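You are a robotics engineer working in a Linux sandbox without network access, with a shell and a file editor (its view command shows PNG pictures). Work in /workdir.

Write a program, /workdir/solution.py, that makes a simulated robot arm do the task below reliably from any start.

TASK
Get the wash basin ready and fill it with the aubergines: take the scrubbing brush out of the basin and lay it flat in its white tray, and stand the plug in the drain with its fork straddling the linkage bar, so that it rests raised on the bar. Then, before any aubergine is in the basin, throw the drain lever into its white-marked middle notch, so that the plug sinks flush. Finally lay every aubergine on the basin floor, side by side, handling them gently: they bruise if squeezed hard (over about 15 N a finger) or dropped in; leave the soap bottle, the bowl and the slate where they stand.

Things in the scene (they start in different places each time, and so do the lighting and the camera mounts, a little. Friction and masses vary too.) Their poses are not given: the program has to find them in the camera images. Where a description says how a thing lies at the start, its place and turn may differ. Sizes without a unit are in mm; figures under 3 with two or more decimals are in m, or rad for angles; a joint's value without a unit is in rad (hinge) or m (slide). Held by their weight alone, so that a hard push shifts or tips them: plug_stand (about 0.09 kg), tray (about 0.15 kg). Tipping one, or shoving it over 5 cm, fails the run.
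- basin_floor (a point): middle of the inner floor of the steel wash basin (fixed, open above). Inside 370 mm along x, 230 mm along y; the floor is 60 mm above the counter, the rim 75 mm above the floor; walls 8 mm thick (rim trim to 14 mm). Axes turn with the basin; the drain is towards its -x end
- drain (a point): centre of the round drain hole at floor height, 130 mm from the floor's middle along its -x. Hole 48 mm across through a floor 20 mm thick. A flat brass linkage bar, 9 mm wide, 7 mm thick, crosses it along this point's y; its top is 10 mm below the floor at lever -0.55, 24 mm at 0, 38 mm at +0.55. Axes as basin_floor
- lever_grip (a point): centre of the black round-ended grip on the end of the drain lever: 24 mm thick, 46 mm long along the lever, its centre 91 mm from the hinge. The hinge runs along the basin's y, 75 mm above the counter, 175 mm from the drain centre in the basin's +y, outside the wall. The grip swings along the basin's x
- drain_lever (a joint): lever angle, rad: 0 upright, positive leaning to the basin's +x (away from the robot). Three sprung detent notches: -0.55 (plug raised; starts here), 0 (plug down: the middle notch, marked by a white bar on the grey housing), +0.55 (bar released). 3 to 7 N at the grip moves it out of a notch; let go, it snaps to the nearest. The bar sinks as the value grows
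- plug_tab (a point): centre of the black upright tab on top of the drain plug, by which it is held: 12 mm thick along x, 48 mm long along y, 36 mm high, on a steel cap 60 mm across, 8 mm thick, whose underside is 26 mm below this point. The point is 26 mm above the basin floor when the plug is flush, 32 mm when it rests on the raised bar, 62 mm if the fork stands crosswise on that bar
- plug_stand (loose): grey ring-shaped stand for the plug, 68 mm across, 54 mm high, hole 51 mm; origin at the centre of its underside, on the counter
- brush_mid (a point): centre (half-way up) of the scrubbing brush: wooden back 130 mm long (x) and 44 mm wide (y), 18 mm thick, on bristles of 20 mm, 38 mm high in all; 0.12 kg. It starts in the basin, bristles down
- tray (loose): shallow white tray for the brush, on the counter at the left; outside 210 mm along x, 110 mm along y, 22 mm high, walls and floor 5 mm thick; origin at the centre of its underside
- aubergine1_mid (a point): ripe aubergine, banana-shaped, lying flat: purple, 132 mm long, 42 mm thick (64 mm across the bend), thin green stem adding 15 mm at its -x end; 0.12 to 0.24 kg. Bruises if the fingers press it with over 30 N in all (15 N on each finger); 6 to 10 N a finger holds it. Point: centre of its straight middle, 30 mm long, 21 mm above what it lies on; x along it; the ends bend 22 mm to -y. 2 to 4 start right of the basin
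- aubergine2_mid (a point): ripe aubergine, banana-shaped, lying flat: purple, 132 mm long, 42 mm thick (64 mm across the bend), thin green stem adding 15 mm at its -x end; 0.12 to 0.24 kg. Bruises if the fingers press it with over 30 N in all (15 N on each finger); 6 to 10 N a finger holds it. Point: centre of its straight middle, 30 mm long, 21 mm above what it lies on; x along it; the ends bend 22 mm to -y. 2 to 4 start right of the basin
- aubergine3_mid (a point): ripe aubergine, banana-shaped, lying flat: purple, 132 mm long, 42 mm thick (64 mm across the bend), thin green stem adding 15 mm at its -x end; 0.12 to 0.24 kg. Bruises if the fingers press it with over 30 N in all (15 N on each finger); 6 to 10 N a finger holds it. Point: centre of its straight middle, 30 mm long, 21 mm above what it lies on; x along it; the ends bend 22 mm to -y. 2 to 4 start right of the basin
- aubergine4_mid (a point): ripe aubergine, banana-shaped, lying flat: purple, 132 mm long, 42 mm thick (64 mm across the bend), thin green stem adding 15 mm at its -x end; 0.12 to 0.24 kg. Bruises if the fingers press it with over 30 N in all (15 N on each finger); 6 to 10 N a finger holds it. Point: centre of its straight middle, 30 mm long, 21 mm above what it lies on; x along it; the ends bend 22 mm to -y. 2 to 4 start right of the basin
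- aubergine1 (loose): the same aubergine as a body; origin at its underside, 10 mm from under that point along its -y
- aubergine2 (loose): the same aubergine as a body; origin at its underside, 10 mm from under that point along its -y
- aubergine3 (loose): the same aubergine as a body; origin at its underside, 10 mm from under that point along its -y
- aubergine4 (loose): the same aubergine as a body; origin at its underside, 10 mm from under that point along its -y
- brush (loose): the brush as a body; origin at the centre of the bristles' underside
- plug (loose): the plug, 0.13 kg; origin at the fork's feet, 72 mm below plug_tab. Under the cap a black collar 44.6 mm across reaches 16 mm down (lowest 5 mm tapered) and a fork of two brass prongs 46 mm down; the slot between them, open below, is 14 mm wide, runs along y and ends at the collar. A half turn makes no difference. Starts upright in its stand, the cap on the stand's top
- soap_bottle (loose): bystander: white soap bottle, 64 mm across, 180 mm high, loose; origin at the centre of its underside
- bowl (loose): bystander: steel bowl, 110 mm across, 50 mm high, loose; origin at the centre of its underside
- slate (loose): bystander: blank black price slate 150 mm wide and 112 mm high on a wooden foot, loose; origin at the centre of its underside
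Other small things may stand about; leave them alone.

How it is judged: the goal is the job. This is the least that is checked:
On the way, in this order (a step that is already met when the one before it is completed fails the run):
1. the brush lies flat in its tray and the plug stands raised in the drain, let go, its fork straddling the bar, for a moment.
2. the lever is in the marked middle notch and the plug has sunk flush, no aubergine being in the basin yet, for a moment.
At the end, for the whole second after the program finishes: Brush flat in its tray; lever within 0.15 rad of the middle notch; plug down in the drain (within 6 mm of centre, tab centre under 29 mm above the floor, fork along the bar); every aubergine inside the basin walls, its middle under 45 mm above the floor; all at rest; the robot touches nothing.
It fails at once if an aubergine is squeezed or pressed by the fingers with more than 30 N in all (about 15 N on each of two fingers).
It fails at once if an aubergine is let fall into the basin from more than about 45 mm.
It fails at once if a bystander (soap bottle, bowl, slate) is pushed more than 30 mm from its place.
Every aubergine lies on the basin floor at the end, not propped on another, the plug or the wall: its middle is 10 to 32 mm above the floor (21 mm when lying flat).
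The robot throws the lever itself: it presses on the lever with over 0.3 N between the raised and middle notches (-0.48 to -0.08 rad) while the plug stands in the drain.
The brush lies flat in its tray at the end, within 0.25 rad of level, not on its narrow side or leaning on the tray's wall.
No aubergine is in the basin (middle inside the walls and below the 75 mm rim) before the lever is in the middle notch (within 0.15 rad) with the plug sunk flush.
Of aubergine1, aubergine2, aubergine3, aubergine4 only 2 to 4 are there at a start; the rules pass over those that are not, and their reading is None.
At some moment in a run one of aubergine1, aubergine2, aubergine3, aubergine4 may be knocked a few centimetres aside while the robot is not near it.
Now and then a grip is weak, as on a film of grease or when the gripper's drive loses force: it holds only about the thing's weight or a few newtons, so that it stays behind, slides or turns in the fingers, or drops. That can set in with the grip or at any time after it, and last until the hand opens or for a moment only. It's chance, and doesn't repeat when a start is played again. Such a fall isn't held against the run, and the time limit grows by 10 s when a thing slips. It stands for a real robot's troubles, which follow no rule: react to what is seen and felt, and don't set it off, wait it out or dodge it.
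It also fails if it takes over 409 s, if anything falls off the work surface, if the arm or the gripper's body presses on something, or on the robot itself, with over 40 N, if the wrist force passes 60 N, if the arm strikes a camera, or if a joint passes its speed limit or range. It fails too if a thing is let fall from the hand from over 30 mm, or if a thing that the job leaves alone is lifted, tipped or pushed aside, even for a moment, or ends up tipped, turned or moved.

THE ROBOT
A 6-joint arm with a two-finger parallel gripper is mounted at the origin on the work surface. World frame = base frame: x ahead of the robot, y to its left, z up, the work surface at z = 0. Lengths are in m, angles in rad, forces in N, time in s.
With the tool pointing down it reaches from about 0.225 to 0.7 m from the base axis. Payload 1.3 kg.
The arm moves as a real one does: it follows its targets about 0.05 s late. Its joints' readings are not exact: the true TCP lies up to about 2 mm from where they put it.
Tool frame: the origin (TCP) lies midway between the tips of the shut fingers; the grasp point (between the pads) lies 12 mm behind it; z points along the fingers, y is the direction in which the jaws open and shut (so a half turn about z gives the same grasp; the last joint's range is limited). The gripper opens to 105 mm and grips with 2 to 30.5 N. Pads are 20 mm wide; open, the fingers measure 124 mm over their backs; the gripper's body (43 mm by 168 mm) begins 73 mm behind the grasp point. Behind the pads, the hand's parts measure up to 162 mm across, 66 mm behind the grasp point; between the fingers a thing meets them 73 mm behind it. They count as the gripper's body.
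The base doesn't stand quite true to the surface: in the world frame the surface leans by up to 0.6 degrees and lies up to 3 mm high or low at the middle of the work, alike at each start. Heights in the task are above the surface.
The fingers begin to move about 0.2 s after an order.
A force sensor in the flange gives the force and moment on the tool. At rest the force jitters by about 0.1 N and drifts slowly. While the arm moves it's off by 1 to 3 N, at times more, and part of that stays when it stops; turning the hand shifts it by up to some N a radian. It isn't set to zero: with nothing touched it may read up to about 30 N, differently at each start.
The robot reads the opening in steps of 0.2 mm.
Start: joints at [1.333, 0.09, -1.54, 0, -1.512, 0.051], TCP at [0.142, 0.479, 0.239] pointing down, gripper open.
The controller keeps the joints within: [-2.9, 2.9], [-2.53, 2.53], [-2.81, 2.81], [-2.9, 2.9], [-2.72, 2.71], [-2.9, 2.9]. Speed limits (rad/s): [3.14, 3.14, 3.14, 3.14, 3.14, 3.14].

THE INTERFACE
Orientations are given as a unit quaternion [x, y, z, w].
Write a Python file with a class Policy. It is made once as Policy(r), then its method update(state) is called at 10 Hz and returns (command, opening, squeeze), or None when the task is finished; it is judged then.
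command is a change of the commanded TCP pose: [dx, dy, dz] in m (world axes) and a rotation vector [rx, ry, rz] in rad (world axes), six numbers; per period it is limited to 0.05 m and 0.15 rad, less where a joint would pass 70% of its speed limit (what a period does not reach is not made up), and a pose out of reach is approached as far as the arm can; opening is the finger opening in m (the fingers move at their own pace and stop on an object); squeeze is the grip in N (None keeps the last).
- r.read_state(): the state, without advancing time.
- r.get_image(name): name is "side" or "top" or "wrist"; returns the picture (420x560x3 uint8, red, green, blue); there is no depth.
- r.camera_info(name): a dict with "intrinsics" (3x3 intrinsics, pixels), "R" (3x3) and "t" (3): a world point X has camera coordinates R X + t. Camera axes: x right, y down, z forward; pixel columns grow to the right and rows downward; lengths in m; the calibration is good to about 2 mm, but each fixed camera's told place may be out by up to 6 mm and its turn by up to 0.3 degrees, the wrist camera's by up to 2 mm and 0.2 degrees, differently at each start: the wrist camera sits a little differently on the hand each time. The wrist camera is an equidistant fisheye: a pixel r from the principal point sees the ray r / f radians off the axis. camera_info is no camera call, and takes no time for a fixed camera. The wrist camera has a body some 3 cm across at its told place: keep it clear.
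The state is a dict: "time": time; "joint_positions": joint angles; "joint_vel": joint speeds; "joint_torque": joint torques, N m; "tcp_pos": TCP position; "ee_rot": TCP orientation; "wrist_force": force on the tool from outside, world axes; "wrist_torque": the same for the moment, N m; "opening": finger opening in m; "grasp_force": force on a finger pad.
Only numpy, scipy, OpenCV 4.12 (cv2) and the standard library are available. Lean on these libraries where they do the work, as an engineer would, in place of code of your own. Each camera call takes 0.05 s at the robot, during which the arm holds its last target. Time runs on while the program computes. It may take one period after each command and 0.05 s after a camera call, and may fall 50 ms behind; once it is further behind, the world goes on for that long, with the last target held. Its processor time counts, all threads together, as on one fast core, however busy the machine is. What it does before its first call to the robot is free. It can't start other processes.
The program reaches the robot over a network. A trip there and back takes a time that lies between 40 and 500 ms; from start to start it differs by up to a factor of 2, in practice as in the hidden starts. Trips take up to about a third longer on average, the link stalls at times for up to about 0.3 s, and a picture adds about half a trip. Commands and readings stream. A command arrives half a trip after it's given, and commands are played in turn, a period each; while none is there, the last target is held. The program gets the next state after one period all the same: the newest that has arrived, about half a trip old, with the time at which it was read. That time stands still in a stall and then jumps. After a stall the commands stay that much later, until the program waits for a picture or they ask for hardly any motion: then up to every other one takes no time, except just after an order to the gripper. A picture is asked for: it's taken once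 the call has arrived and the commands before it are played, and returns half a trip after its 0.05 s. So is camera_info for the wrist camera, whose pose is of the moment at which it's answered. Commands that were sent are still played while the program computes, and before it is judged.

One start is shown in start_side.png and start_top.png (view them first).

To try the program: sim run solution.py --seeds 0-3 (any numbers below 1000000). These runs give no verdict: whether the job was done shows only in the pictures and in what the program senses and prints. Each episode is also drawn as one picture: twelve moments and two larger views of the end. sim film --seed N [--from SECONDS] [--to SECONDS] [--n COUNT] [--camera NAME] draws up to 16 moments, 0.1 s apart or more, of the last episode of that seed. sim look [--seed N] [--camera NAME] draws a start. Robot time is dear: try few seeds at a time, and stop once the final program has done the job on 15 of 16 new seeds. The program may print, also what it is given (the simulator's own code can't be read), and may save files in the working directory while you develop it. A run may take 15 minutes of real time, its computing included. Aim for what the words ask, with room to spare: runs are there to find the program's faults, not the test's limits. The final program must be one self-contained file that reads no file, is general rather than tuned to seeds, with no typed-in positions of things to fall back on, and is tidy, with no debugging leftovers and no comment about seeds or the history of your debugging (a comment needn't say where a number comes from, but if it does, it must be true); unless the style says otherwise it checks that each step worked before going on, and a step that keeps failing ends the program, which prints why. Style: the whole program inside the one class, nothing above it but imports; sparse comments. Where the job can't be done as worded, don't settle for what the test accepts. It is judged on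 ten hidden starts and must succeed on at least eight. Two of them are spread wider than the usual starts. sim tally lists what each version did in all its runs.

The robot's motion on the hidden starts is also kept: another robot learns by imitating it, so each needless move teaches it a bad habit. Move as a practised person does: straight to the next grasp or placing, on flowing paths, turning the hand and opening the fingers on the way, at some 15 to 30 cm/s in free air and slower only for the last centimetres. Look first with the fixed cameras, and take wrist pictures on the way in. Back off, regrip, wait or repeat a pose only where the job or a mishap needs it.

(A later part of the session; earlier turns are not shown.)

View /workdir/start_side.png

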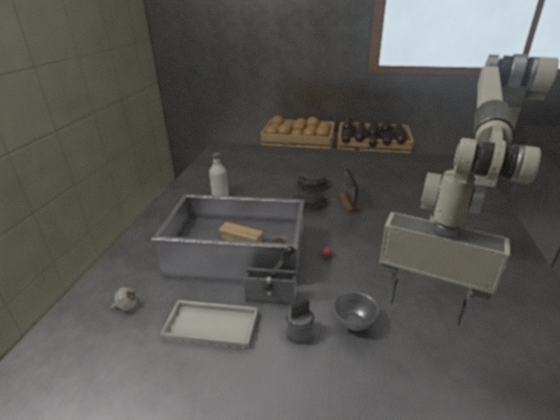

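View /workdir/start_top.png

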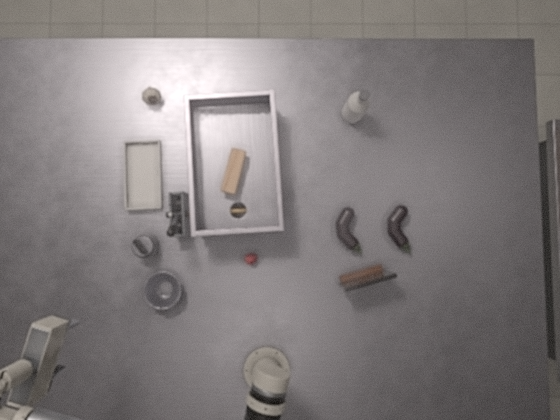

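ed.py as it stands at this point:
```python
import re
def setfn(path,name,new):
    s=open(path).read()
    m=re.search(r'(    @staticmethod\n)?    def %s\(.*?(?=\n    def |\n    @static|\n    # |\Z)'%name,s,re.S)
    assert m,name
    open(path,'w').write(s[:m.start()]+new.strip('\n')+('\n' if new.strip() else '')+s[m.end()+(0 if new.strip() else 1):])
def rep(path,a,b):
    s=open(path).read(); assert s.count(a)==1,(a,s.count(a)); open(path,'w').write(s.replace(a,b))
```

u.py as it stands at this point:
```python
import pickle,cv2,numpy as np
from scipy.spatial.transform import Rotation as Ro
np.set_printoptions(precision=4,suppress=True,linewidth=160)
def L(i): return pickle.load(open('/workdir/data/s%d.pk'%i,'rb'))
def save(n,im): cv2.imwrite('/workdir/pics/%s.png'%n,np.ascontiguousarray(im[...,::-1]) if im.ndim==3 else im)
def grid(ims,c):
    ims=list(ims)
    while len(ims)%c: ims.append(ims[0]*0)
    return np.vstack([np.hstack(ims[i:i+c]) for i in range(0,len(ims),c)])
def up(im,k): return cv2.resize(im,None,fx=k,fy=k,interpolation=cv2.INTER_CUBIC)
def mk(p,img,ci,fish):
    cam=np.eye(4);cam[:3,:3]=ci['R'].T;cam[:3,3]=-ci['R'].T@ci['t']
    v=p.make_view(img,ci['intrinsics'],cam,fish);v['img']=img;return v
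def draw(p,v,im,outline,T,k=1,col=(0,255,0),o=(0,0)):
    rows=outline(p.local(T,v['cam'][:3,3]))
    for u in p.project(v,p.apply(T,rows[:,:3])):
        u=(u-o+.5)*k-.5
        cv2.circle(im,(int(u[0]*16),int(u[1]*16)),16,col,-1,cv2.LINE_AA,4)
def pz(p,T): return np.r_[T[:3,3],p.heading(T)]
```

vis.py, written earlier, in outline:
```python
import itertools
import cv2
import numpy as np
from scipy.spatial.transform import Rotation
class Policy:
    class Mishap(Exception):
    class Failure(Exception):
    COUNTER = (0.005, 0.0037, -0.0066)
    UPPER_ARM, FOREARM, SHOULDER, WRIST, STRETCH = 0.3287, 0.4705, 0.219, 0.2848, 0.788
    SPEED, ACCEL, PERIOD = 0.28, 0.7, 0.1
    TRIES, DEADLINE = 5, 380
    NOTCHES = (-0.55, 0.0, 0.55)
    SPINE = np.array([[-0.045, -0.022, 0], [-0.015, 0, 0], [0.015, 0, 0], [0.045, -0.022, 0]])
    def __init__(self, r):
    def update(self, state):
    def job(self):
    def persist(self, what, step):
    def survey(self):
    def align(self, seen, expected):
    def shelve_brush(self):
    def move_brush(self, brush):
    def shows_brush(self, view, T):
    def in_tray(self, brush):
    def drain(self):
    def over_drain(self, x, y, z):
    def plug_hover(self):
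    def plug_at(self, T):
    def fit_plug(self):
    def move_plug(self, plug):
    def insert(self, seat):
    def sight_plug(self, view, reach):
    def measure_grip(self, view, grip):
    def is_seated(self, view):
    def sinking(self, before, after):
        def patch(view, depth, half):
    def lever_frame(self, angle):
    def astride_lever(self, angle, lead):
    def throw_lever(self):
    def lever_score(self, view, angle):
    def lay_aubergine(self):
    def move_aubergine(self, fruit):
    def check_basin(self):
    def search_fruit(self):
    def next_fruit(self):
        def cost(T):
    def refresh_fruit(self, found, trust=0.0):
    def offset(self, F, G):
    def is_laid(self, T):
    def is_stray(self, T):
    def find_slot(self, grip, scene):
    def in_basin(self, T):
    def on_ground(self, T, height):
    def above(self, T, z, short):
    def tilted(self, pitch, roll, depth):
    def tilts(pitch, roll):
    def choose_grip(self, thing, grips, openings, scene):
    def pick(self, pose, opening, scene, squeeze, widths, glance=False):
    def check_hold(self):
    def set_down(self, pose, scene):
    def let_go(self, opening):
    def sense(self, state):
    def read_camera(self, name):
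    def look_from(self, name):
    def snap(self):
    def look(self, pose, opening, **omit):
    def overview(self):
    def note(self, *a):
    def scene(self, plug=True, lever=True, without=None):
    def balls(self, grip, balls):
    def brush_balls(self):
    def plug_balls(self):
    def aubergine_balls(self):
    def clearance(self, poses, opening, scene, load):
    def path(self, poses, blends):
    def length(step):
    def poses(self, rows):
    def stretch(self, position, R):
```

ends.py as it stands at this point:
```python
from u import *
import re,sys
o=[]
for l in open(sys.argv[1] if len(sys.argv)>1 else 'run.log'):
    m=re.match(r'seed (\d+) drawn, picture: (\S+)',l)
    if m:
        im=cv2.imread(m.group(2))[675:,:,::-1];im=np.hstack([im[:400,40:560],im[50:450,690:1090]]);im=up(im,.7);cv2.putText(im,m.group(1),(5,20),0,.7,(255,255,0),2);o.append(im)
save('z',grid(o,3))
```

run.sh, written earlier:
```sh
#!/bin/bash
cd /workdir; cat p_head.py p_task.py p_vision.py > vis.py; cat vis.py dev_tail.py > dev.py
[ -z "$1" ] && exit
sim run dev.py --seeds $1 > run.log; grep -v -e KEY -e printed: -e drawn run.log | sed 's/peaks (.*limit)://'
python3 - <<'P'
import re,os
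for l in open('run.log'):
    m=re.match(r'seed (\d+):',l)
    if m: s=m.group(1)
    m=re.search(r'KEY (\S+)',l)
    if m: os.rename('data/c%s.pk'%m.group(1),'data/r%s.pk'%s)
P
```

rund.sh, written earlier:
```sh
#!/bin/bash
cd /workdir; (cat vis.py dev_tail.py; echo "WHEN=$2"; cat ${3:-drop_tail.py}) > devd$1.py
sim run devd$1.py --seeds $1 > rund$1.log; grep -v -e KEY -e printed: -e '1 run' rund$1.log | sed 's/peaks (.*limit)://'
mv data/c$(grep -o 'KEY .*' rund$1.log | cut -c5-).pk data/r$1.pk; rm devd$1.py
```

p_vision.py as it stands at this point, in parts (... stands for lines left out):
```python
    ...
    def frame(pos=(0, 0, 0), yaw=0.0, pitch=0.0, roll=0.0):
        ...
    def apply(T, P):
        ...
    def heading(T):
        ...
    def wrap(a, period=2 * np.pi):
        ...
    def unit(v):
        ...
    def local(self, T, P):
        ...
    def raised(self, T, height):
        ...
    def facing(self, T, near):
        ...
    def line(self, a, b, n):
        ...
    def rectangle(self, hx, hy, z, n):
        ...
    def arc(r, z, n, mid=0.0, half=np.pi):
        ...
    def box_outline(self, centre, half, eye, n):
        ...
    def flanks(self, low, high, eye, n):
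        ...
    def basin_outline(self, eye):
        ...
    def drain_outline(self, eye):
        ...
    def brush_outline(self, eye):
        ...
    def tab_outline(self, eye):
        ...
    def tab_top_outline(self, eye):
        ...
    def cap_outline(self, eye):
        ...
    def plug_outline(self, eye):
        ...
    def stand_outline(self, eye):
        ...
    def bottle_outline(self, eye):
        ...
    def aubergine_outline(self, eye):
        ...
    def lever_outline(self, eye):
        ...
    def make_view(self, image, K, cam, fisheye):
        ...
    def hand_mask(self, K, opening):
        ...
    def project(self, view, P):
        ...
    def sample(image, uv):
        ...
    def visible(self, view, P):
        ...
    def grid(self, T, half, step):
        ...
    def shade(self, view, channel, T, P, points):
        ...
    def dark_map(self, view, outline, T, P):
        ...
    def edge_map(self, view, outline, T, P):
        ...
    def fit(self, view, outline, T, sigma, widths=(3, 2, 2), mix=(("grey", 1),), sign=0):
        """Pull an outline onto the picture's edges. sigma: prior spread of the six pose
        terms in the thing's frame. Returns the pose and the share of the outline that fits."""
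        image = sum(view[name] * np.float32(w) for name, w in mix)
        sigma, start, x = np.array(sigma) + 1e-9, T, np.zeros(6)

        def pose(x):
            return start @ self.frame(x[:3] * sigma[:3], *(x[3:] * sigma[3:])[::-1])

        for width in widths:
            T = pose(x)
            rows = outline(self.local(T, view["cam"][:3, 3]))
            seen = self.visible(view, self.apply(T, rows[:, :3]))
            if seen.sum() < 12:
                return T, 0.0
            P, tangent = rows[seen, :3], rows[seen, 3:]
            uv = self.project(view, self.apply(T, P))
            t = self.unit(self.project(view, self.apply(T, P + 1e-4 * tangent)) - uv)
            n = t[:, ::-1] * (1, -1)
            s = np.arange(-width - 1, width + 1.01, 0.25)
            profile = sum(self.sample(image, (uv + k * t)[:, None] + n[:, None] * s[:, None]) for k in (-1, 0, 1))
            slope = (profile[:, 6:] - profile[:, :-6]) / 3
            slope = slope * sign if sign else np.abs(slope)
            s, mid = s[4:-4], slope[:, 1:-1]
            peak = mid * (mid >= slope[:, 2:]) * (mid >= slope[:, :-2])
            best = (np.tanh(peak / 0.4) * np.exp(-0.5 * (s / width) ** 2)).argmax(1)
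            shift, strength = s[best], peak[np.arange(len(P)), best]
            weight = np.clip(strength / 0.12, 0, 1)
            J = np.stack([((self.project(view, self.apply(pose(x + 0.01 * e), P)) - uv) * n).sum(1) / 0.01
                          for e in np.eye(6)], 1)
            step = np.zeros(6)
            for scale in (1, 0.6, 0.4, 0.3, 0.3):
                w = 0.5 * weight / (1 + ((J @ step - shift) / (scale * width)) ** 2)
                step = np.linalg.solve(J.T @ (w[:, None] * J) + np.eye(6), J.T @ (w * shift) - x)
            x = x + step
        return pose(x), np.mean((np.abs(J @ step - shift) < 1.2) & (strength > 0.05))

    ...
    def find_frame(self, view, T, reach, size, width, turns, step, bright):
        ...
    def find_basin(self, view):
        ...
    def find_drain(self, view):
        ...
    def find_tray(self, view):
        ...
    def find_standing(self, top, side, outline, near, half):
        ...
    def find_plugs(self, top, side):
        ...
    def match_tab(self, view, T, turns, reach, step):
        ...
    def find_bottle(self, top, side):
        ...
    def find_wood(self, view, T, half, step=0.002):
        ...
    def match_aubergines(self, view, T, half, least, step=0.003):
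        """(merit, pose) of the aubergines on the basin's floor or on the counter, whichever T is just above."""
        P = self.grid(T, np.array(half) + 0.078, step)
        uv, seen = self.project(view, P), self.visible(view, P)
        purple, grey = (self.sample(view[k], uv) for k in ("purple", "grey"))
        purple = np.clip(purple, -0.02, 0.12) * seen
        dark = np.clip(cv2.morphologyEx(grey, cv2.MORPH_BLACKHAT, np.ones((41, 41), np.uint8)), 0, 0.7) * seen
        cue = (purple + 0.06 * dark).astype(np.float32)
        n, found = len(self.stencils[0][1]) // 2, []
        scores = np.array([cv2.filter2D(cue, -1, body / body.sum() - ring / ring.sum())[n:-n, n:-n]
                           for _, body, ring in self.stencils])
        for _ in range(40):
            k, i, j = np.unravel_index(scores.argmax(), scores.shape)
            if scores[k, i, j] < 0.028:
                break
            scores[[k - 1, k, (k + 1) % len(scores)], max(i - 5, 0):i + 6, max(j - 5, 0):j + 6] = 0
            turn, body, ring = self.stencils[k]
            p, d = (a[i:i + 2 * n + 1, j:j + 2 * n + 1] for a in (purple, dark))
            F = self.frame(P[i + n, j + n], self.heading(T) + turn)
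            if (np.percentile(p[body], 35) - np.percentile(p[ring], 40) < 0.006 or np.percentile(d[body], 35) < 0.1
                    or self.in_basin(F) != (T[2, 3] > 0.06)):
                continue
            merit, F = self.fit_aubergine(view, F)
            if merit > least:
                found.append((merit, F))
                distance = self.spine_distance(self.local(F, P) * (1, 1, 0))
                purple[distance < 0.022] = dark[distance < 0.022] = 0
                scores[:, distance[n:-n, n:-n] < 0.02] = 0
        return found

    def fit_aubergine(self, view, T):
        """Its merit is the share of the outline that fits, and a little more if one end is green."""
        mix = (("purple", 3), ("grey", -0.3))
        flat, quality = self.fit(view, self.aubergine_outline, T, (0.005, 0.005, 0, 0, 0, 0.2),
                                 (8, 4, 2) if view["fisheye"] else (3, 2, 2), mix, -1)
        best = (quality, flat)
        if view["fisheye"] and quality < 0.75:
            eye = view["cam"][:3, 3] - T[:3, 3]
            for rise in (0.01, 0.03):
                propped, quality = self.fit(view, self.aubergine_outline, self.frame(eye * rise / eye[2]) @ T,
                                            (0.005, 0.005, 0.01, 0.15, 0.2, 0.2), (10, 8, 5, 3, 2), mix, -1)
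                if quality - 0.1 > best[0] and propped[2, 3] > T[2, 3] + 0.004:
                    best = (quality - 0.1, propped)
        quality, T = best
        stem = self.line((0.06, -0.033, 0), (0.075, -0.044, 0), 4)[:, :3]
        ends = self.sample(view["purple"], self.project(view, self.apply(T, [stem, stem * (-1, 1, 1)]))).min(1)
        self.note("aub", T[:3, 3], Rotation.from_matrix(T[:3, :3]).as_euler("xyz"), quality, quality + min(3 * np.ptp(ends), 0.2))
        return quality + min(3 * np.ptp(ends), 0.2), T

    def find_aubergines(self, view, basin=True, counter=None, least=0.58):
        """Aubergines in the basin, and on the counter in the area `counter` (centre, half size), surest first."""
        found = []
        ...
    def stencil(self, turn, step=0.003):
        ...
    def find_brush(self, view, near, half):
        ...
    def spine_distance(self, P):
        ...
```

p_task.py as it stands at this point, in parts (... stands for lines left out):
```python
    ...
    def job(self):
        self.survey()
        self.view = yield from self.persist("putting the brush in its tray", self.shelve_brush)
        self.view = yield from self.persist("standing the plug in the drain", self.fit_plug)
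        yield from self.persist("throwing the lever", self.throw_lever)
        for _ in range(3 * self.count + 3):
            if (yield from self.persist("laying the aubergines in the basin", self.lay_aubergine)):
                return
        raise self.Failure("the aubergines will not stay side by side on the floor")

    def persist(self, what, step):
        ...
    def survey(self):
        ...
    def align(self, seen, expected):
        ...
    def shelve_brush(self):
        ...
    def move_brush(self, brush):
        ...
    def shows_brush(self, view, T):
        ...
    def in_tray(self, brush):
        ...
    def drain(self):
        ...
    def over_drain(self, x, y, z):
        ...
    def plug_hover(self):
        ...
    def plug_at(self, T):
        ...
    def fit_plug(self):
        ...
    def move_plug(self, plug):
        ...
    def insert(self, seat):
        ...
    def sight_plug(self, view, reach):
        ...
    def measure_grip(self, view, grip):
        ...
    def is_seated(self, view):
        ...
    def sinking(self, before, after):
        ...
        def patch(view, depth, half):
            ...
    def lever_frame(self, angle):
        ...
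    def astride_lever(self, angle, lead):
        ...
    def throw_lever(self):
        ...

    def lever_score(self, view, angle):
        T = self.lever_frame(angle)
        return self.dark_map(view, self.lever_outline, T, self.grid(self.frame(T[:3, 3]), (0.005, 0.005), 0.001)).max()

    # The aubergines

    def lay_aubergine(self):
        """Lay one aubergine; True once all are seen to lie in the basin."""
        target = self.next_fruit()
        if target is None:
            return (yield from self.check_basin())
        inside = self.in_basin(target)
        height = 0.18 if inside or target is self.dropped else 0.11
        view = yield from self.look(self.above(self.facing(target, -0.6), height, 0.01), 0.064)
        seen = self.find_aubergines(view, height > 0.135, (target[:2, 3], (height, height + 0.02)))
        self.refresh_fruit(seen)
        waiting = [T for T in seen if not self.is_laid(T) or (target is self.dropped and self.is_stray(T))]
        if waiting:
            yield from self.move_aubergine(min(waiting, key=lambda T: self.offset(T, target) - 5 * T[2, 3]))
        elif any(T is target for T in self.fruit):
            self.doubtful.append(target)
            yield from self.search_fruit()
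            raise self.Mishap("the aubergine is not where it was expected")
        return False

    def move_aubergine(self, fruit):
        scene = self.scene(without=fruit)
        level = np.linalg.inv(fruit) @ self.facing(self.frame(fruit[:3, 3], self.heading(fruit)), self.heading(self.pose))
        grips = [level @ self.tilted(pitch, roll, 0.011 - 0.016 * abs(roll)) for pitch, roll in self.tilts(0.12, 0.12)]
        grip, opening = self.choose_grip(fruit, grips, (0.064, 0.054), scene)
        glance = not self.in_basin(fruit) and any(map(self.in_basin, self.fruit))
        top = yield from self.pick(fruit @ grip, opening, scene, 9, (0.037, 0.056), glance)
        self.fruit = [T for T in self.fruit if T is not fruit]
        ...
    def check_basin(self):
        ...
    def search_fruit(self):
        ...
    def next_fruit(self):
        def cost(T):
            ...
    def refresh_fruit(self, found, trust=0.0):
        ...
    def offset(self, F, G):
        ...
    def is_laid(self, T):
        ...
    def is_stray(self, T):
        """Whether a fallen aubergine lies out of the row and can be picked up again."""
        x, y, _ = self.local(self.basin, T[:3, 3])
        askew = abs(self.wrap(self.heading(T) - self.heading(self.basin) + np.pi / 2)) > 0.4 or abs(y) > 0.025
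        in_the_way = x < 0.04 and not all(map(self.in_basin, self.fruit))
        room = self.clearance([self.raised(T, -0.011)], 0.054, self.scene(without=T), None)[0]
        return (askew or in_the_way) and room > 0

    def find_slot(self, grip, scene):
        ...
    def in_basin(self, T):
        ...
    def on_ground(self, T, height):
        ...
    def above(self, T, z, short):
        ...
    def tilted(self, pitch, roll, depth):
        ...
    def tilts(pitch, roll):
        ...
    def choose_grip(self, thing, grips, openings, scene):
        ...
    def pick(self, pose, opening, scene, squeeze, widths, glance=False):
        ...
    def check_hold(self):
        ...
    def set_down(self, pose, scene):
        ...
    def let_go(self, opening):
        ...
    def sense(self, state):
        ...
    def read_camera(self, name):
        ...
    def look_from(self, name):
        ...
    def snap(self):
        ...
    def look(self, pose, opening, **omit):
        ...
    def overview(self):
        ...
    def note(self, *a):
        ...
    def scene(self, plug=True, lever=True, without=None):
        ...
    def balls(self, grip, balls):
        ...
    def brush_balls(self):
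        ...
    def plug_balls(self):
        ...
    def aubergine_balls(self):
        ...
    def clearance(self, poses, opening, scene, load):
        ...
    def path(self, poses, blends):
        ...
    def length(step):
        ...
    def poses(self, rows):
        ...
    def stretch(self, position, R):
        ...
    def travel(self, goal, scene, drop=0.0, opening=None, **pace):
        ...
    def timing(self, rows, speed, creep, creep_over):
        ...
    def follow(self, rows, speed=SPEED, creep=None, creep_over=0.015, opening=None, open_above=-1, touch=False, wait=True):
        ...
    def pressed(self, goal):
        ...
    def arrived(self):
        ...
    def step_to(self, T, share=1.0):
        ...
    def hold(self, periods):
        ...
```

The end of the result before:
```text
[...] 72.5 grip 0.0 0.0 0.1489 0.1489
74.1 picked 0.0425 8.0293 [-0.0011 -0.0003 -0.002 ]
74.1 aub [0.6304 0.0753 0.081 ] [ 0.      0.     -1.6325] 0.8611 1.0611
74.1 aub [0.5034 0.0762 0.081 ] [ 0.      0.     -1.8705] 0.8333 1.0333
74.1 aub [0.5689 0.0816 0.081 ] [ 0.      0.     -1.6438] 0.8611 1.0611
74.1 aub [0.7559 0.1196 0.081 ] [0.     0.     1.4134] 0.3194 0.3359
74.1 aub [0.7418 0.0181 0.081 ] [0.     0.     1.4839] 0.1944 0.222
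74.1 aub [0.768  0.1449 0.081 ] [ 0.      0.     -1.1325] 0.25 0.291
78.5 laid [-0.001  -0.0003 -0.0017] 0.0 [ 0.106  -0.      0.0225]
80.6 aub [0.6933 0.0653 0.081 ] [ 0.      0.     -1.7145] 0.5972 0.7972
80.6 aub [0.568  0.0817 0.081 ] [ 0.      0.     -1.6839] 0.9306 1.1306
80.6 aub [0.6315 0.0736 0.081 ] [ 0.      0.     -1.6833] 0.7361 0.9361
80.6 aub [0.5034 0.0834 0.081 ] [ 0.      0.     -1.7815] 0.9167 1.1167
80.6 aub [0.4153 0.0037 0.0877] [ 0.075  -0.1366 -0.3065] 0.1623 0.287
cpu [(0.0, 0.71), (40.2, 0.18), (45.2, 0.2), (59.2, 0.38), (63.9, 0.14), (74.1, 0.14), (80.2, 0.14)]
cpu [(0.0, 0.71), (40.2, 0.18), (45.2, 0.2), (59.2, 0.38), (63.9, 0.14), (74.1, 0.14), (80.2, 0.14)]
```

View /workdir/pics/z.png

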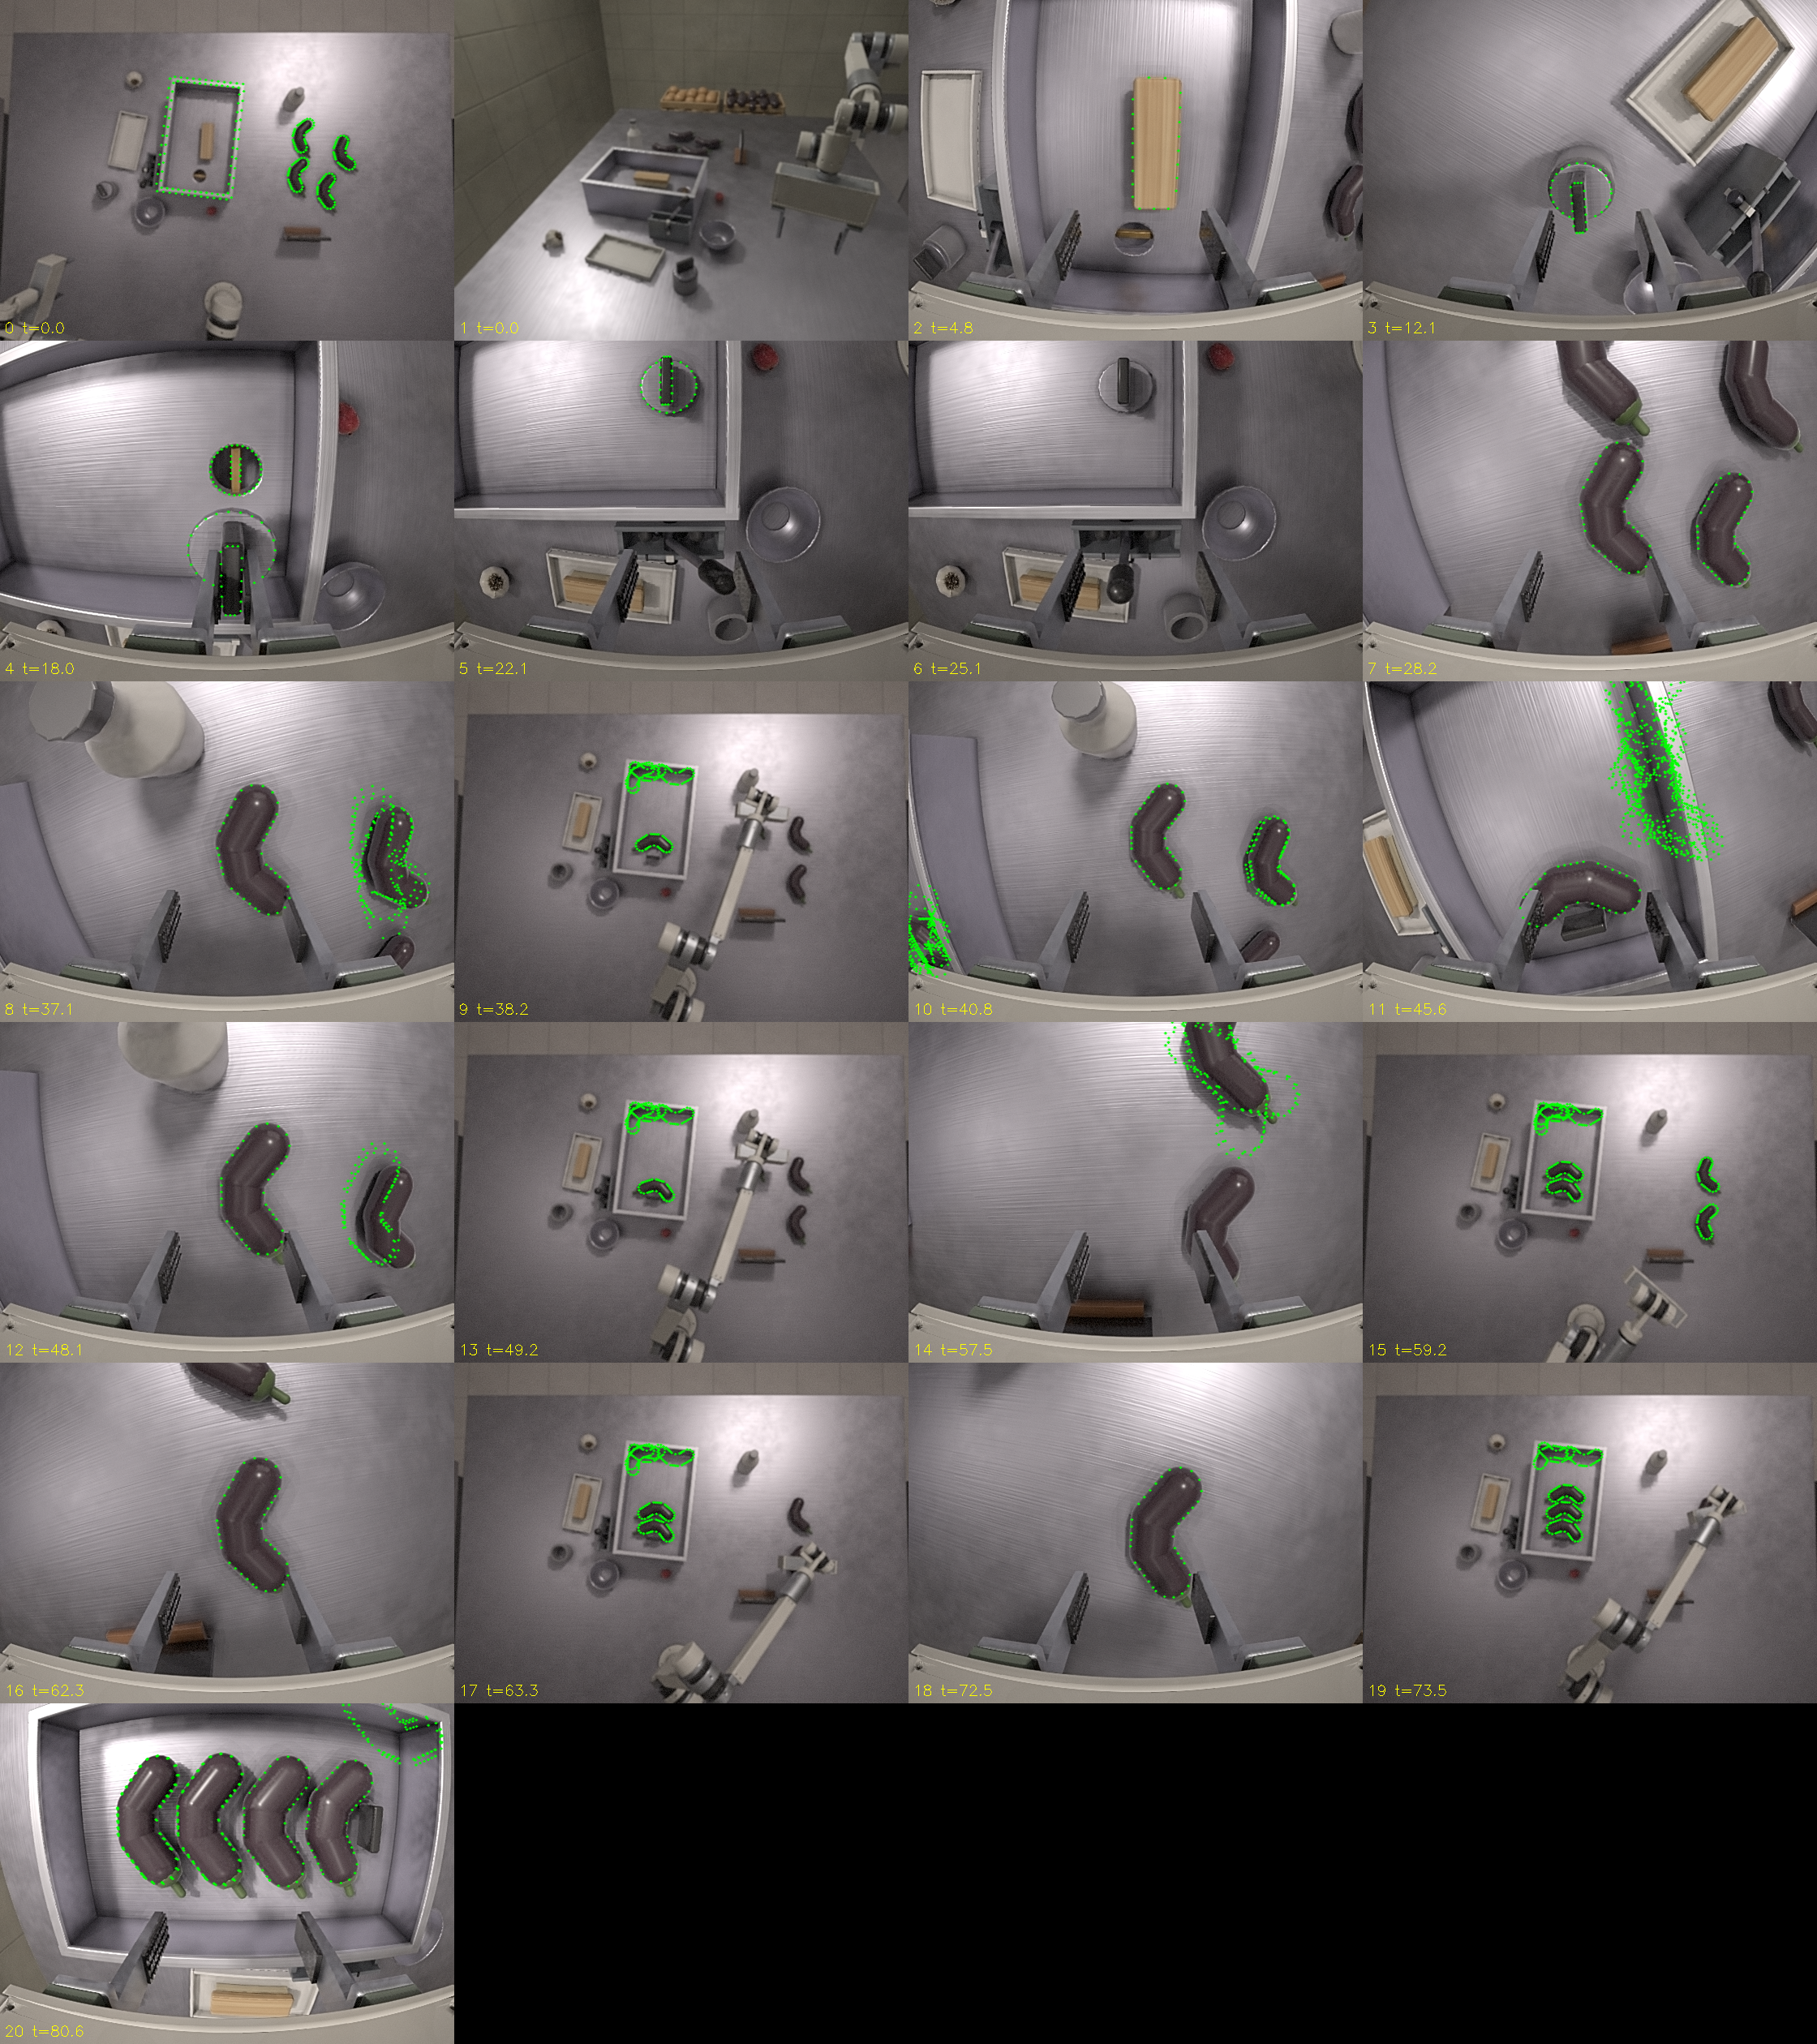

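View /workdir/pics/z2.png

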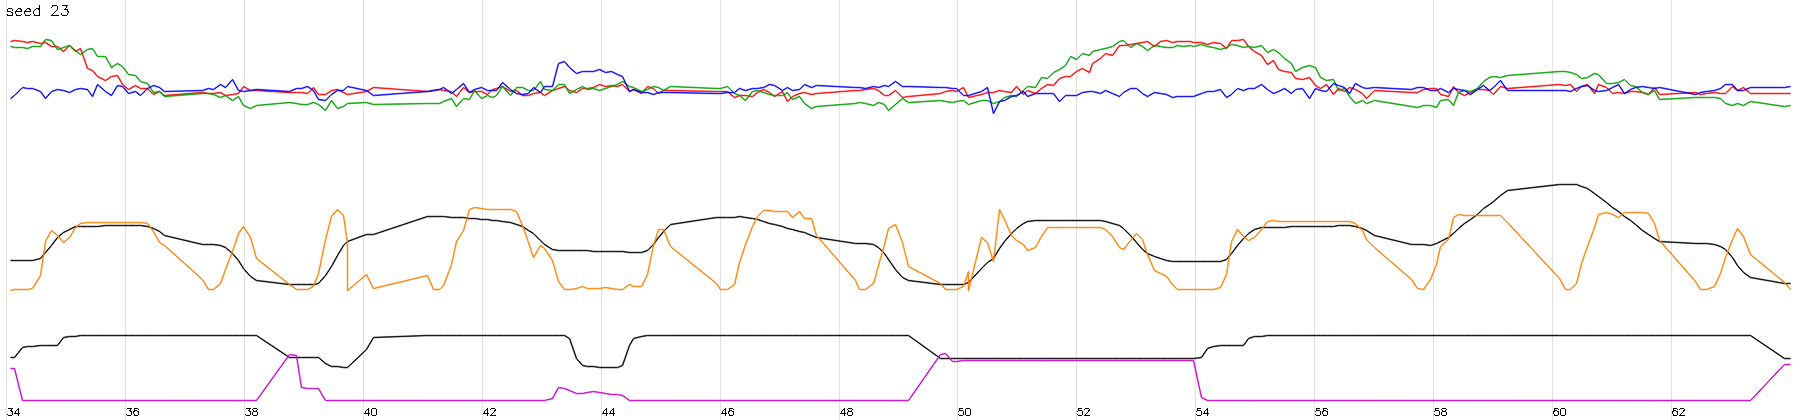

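```bash
cd /workdir; python3 - <<'E'
from ed import *
f='p_vision.py';t='p_task.py'
rep(f,'''            p, d = (a[i:i + 2 * n + 1, j:j + 2 * n + 1] for a in (purple, dark))
            F = self.frame(P[i + n, j + n], self.heading(T) + turn)
            if (np.percentile(p[body], 35) - np.percentile(p[ring], 40) < 0.006 or np.percentile(d[body], 35) < 0.1
                    or self.in_basin(F) != (T[2, 3] > 0.06)):
                continue
''','''            p, d, shown = (a[i:i + 2 * n + 1, j:j + 2 * n + 1] for a in (purple, dark, seen))
            F = self.frame(P[i + n, j + n], self.heading(T) + turn)
            if shown[body].mean() < 0.55 or self.in_basin(F) != (T[2, 3] > 0.06):
                continue
            tint = np.percentile(p[body & shown], 35) - np.percentile(p[ring & shown], 40)
            if tint < 0.006 or np.percentile(d[body & shown], 35) < 0.1:
                continue
''')
setfn(f,'fit_aubergine','''
    def fit_aubergine(self, view, T):
        """Its merit is the share of the outline that fits, and a little more if one end is green."""
        mix, eye = (("purple", 3), ("grey", -0.3)), view["cam"][:3, 3] - T[:3, 3]
        best, quality = self.fit(view, self.aubergine_outline, T, (0.005, 0.005, 0, 0, 0, 0.2),
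                                 (8, 4, 2) if view["fisheye"] else (3, 2, 2), mix, -1)
        if view["fisheye"] and quality < 0.7 and self.in_basin(T) and np.hypot(*eye[:2]) < 0.6 * eye[2]:
            for rise in (0.01, 0.03):
                propped, share = self.fit(view, self.aubergine_outline, self.frame(eye * rise / eye[2]) @ T,
                                          (0.005, 0.005, 0.01, 0.15, 0.2, 0.2), (10, 8, 5, 3, 2), mix, -1)
                if share - 0.12 > quality and propped[2, 3] > T[2, 3] + 0.004:
                    best, quality = propped, share - 0.12
        stem = self.line((0.06, -0.033, 0), (0.075, -0.044, 0), 4)[:, :3]
        ends = self.sample(view["purple"], self.project(view, self.apply(best, [stem, stem * (-1, 1, 1)]))).min(1)
        self.note("aub", best[:3, 3], Rotation.from_matrix(best[:3, :3]).as_euler("xyz"), quality, quality + min(3 * np.ptp(ends), 0.2))
        return quality + min(3 * np.ptp(ends), 0.2), best
''')
rep(f,'''        return pose(x), np.mean((np.abs(J @ step - shift) < 1.2) & (strength > 0.05))''','''        fitting = (np.abs(J @ step - shift) < 1.2) & (strength > 0.05)
        return pose(x), fitting.sum() / max(len(P), 0.7 * len(rows))''')
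setfn(t,'lay_aubergine','''
    def lay_aubergine(self):
        """Lay one aubergine; True once all are seen to lie in the basin."""
        target = self.next_fruit()
        if target is None:
            return (yield from self.check_basin())
        over_basin = self.in_basin(target, 0.04)
        height = 0.18 if over_basin or target is self.dropped else 0.11
        hover = self.above(self.facing(target, -0.6), height, 0.01) @ self.frame((-0.02, 0, 0))
        view = yield from self.look(hover, 0.064)
        seen = self.find_aubergines(view, over_basin, (target[:2, 3], (height, height + 0.05)))
        self.refresh_fruit(seen)
        waiting = [T for T in seen if self.offset(T, target) < height + 0.02
                   and (not self.is_laid(T) or (target is self.dropped and self.is_stray(T)))]
        if waiting:
            yield from self.move_aubergine(min(waiting, key=lambda T: self.offset(T, target) - 5 * T[2, 3]))
        elif any(T is target for T in self.fruit):
            self.doubtful.append(target)
            yield from self.search_fruit()
            raise self.Mishap("the aubergine is not where it was expected")
        return False
''')
setfn(t,'in_basin','''
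    def in_basin(self, T, margin=0.0):
        return bool((np.abs(self.local(self.basin, T[:3, 3])[:2]) - margin < (0.185, 0.115)).all())
''')
rep(t,'''        x, y, _ = self.local(self.basin, T[:3, 3])
''','''        _, y, _ = self.local(self.basin, T[:3, 3])
''')
rep(t,'''        in_the_way = x < 0.04 and not all(map(self.in_basin, self.fruit))
''','')
rep(t,'return (askew or in_the_way) and room > 0','return askew and room > 0')
rep(t,'_, y, _ = self.local(self.basin, T[:3, 3])','y = self.local(self.basin, T[:3, 3])[1]')
E
./run.sh; python3 - <<'E'
from u import *
import vis
p=vis.Policy(None);p.note=lambda *a:print('  ',*[np.round(x,3) for x in a[1:]])
d=pickle.load(open('data/r23.pk','rb'));p.mount=d['mount'];p.basin=d['basin']
for i in (8,10,14,20):
    v=d['V'][i];w=p.make_view(v['img'],v['K'],v['cam'],True);w['hand']=p.hand_mask(v['K'],v['opening']);print(i)
    p.find_aubergines(w,i in(10,20),(v['hand'][:2,3],(.11,.16)))
E
./rund.sh 26 '{4:22,6:25}' drop2.py & ./rund.sh 22 '{4:27,6:18}' drop2.py & ./rund.sh 17 '{5:20,7:16}' drop2.py & ./rund.sh 20 '{2:48,5:21}' drop2.py; wait; cat rund{26,22,17,20}.log > all.log; python3 ends.py all.log
```

View /workdir/pics/z.png

```text
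8
   [ 0.615 -0.277  0.021] [ 0.     0.    -0.115] 0.985 0.993
   [ 0.55  -0.429  0.021] [0.    0.    0.215] 0.764 0.964
10
   [0.513 0.103 0.081] [ 0.     0.    -0.894] 0.198 0.28
   [0.503 0.102 0.081] [ 0.     0.    -0.239] 0.119 0.259
   [0.527 0.087 0.081] [0.    0.    2.353] 0.298 0.459
   [0.525 0.069 0.081] [ 0.     0.    -1.267] 0.127 0.199
   [0.536 0.074 0.081] [0.   0.   2.66] 0.159 0.271
   [0.544 0.098 0.081] [ 0.    0.   -1.25] 0.278 0.404
   [0.514 0.104 0.081] [0.    0.    1.626] 0.099 0.188
   [0.533 0.054 0.081] [ 0.     0.    -1.703] 0.1 0.111
   [0.524 0.094 0.081] [ 0.     0.    -0.282] 0.119 0.165
   [0.515 0.076 0.081] [ 0.     0.    -2.946] 0.198 0.353
   [0.556 0.071 0.081] [0.    0.    2.752] 0.159 0.285
   [0.526 0.081 0.081] [ 0.     0.    -0.832] 0.099 0.299
   [0.508 0.075 0.081] [0.    0.    2.784] 0.119 0.165
   [0.492 0.074 0.081] [0.    0.    2.259] 0.139 0.155
   [ 0.61  -0.276  0.021] [ 0.     0.    -0.119] 0.819 1.019
   [ 0.551 -0.428  0.021] [0.    0.    0.208] 0.681 0.881
14
   [ 0.529 -0.438  0.021] [0.    0.    0.565] 0.237 0.275
   [ 0.379 -0.424  0.021] [ 0.     0.    -0.093] 0.964 1.006
   [ 0.528 -0.453  0.021] [ 0.     0.    -2.664] 0.149 0.219
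   [ 0.524 -0.452  0.021] [0.   0.   0.96] 0.302 0.501
   [ 0.523 -0.44   0.021] [0.    0.    1.037] 0.109 0.114
   [ 0.517 -0.449  0.021] [ 0.     0.    -3.128] 0.123 0.132
   [ 0.534 -0.415  0.021] [0.    0.    0.761] 0.268 0.468
20
   [0.693 0.065 0.081] [ 0.     0.    -1.715] 0.597 0.797
   [0.568 0.082 0.081] [ 0.     0.    -1.684] 0.931 1.131
   [0.631 0.074 0.081] [ 0.     0.    -1.683] 0.736 0.936
   [0.503 0.083 0.081] [ 0.     0.    -1.782] 0.917 1.117
   [ 0.415 -0.003  0.081] [ 0.     0.    -0.276] 0.105 0.242
seed 17: ran (75.24 s, 1.16 s of it while the program computed)
   {'wrist_N': 14.53, 'joint_speed': 0.58}
    forced drop 49.475 [-0.067 -0.122  0.11 ]
    50.7 s, laying the aubergines in the basin: it slipped from the fingers.
    forced drop 63.2083 [-0.044 -0.246  0.11 ]
    64.4 s, laying the aubergines in the basin: it slipped from the fingers.
    Done.
seed 17 drawn, picture: /workdir/pics/film_61_17.png
seed 22: ran (73.28 s, 1.58 s of it while the program computed)
   {'wrist_N': 13.73, 'joint_speed': 0.43}
    29.9 s, laying the aubergines in the basin: the aubergine is not where it was expected.
    forced drop 46.4667 [-0.005  0.     0.03 ]
    forced drop 63.3167 [-0.043 -0.12   0.11 ]
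    64.5 s, laying the aubergines in the basin: it slipped from the fingers.
    Done.
seed 22 drawn, picture: /workdir/pics/film_60_22.png
seed 26: ran (67.31 s, 1.12 s of it while the program computed)
   {'wrist_N': 25.15, 'joint_speed': 0.43}
    forced drop 39.5083 [ 0.026 -0.077  0.11 ]
    40.6 s, laying the aubergines in the basin: it slipped from the fingers.
    forced drop 55.7417 [ 0.069 -0.087  0.11 ]
    56.8 s, laying the aubergines in the basin: it slipped from the fingers.
    Done.
seed 26 drawn, picture: /workdir/pics/film_62_26.png
seed 20: ran (69.09 s, 0.93 s of it while the program computed)
   {'wrist_N': 37.96, 'joint_speed': 0.43}
    forced drop 21.3833 [-0.129  0.001  0.052]
    42.6 s, laying the aubergines in the basin: it slipped from the fingers.
    forced drop 48.1917 [-0.036 -0.066  0.11 ]
    49.4 s, laying the aubergines in the basin: it slipped from the fingers.
    Done.
seed 20 drawn, picture: /workdir/pics/film_59_20.png
```

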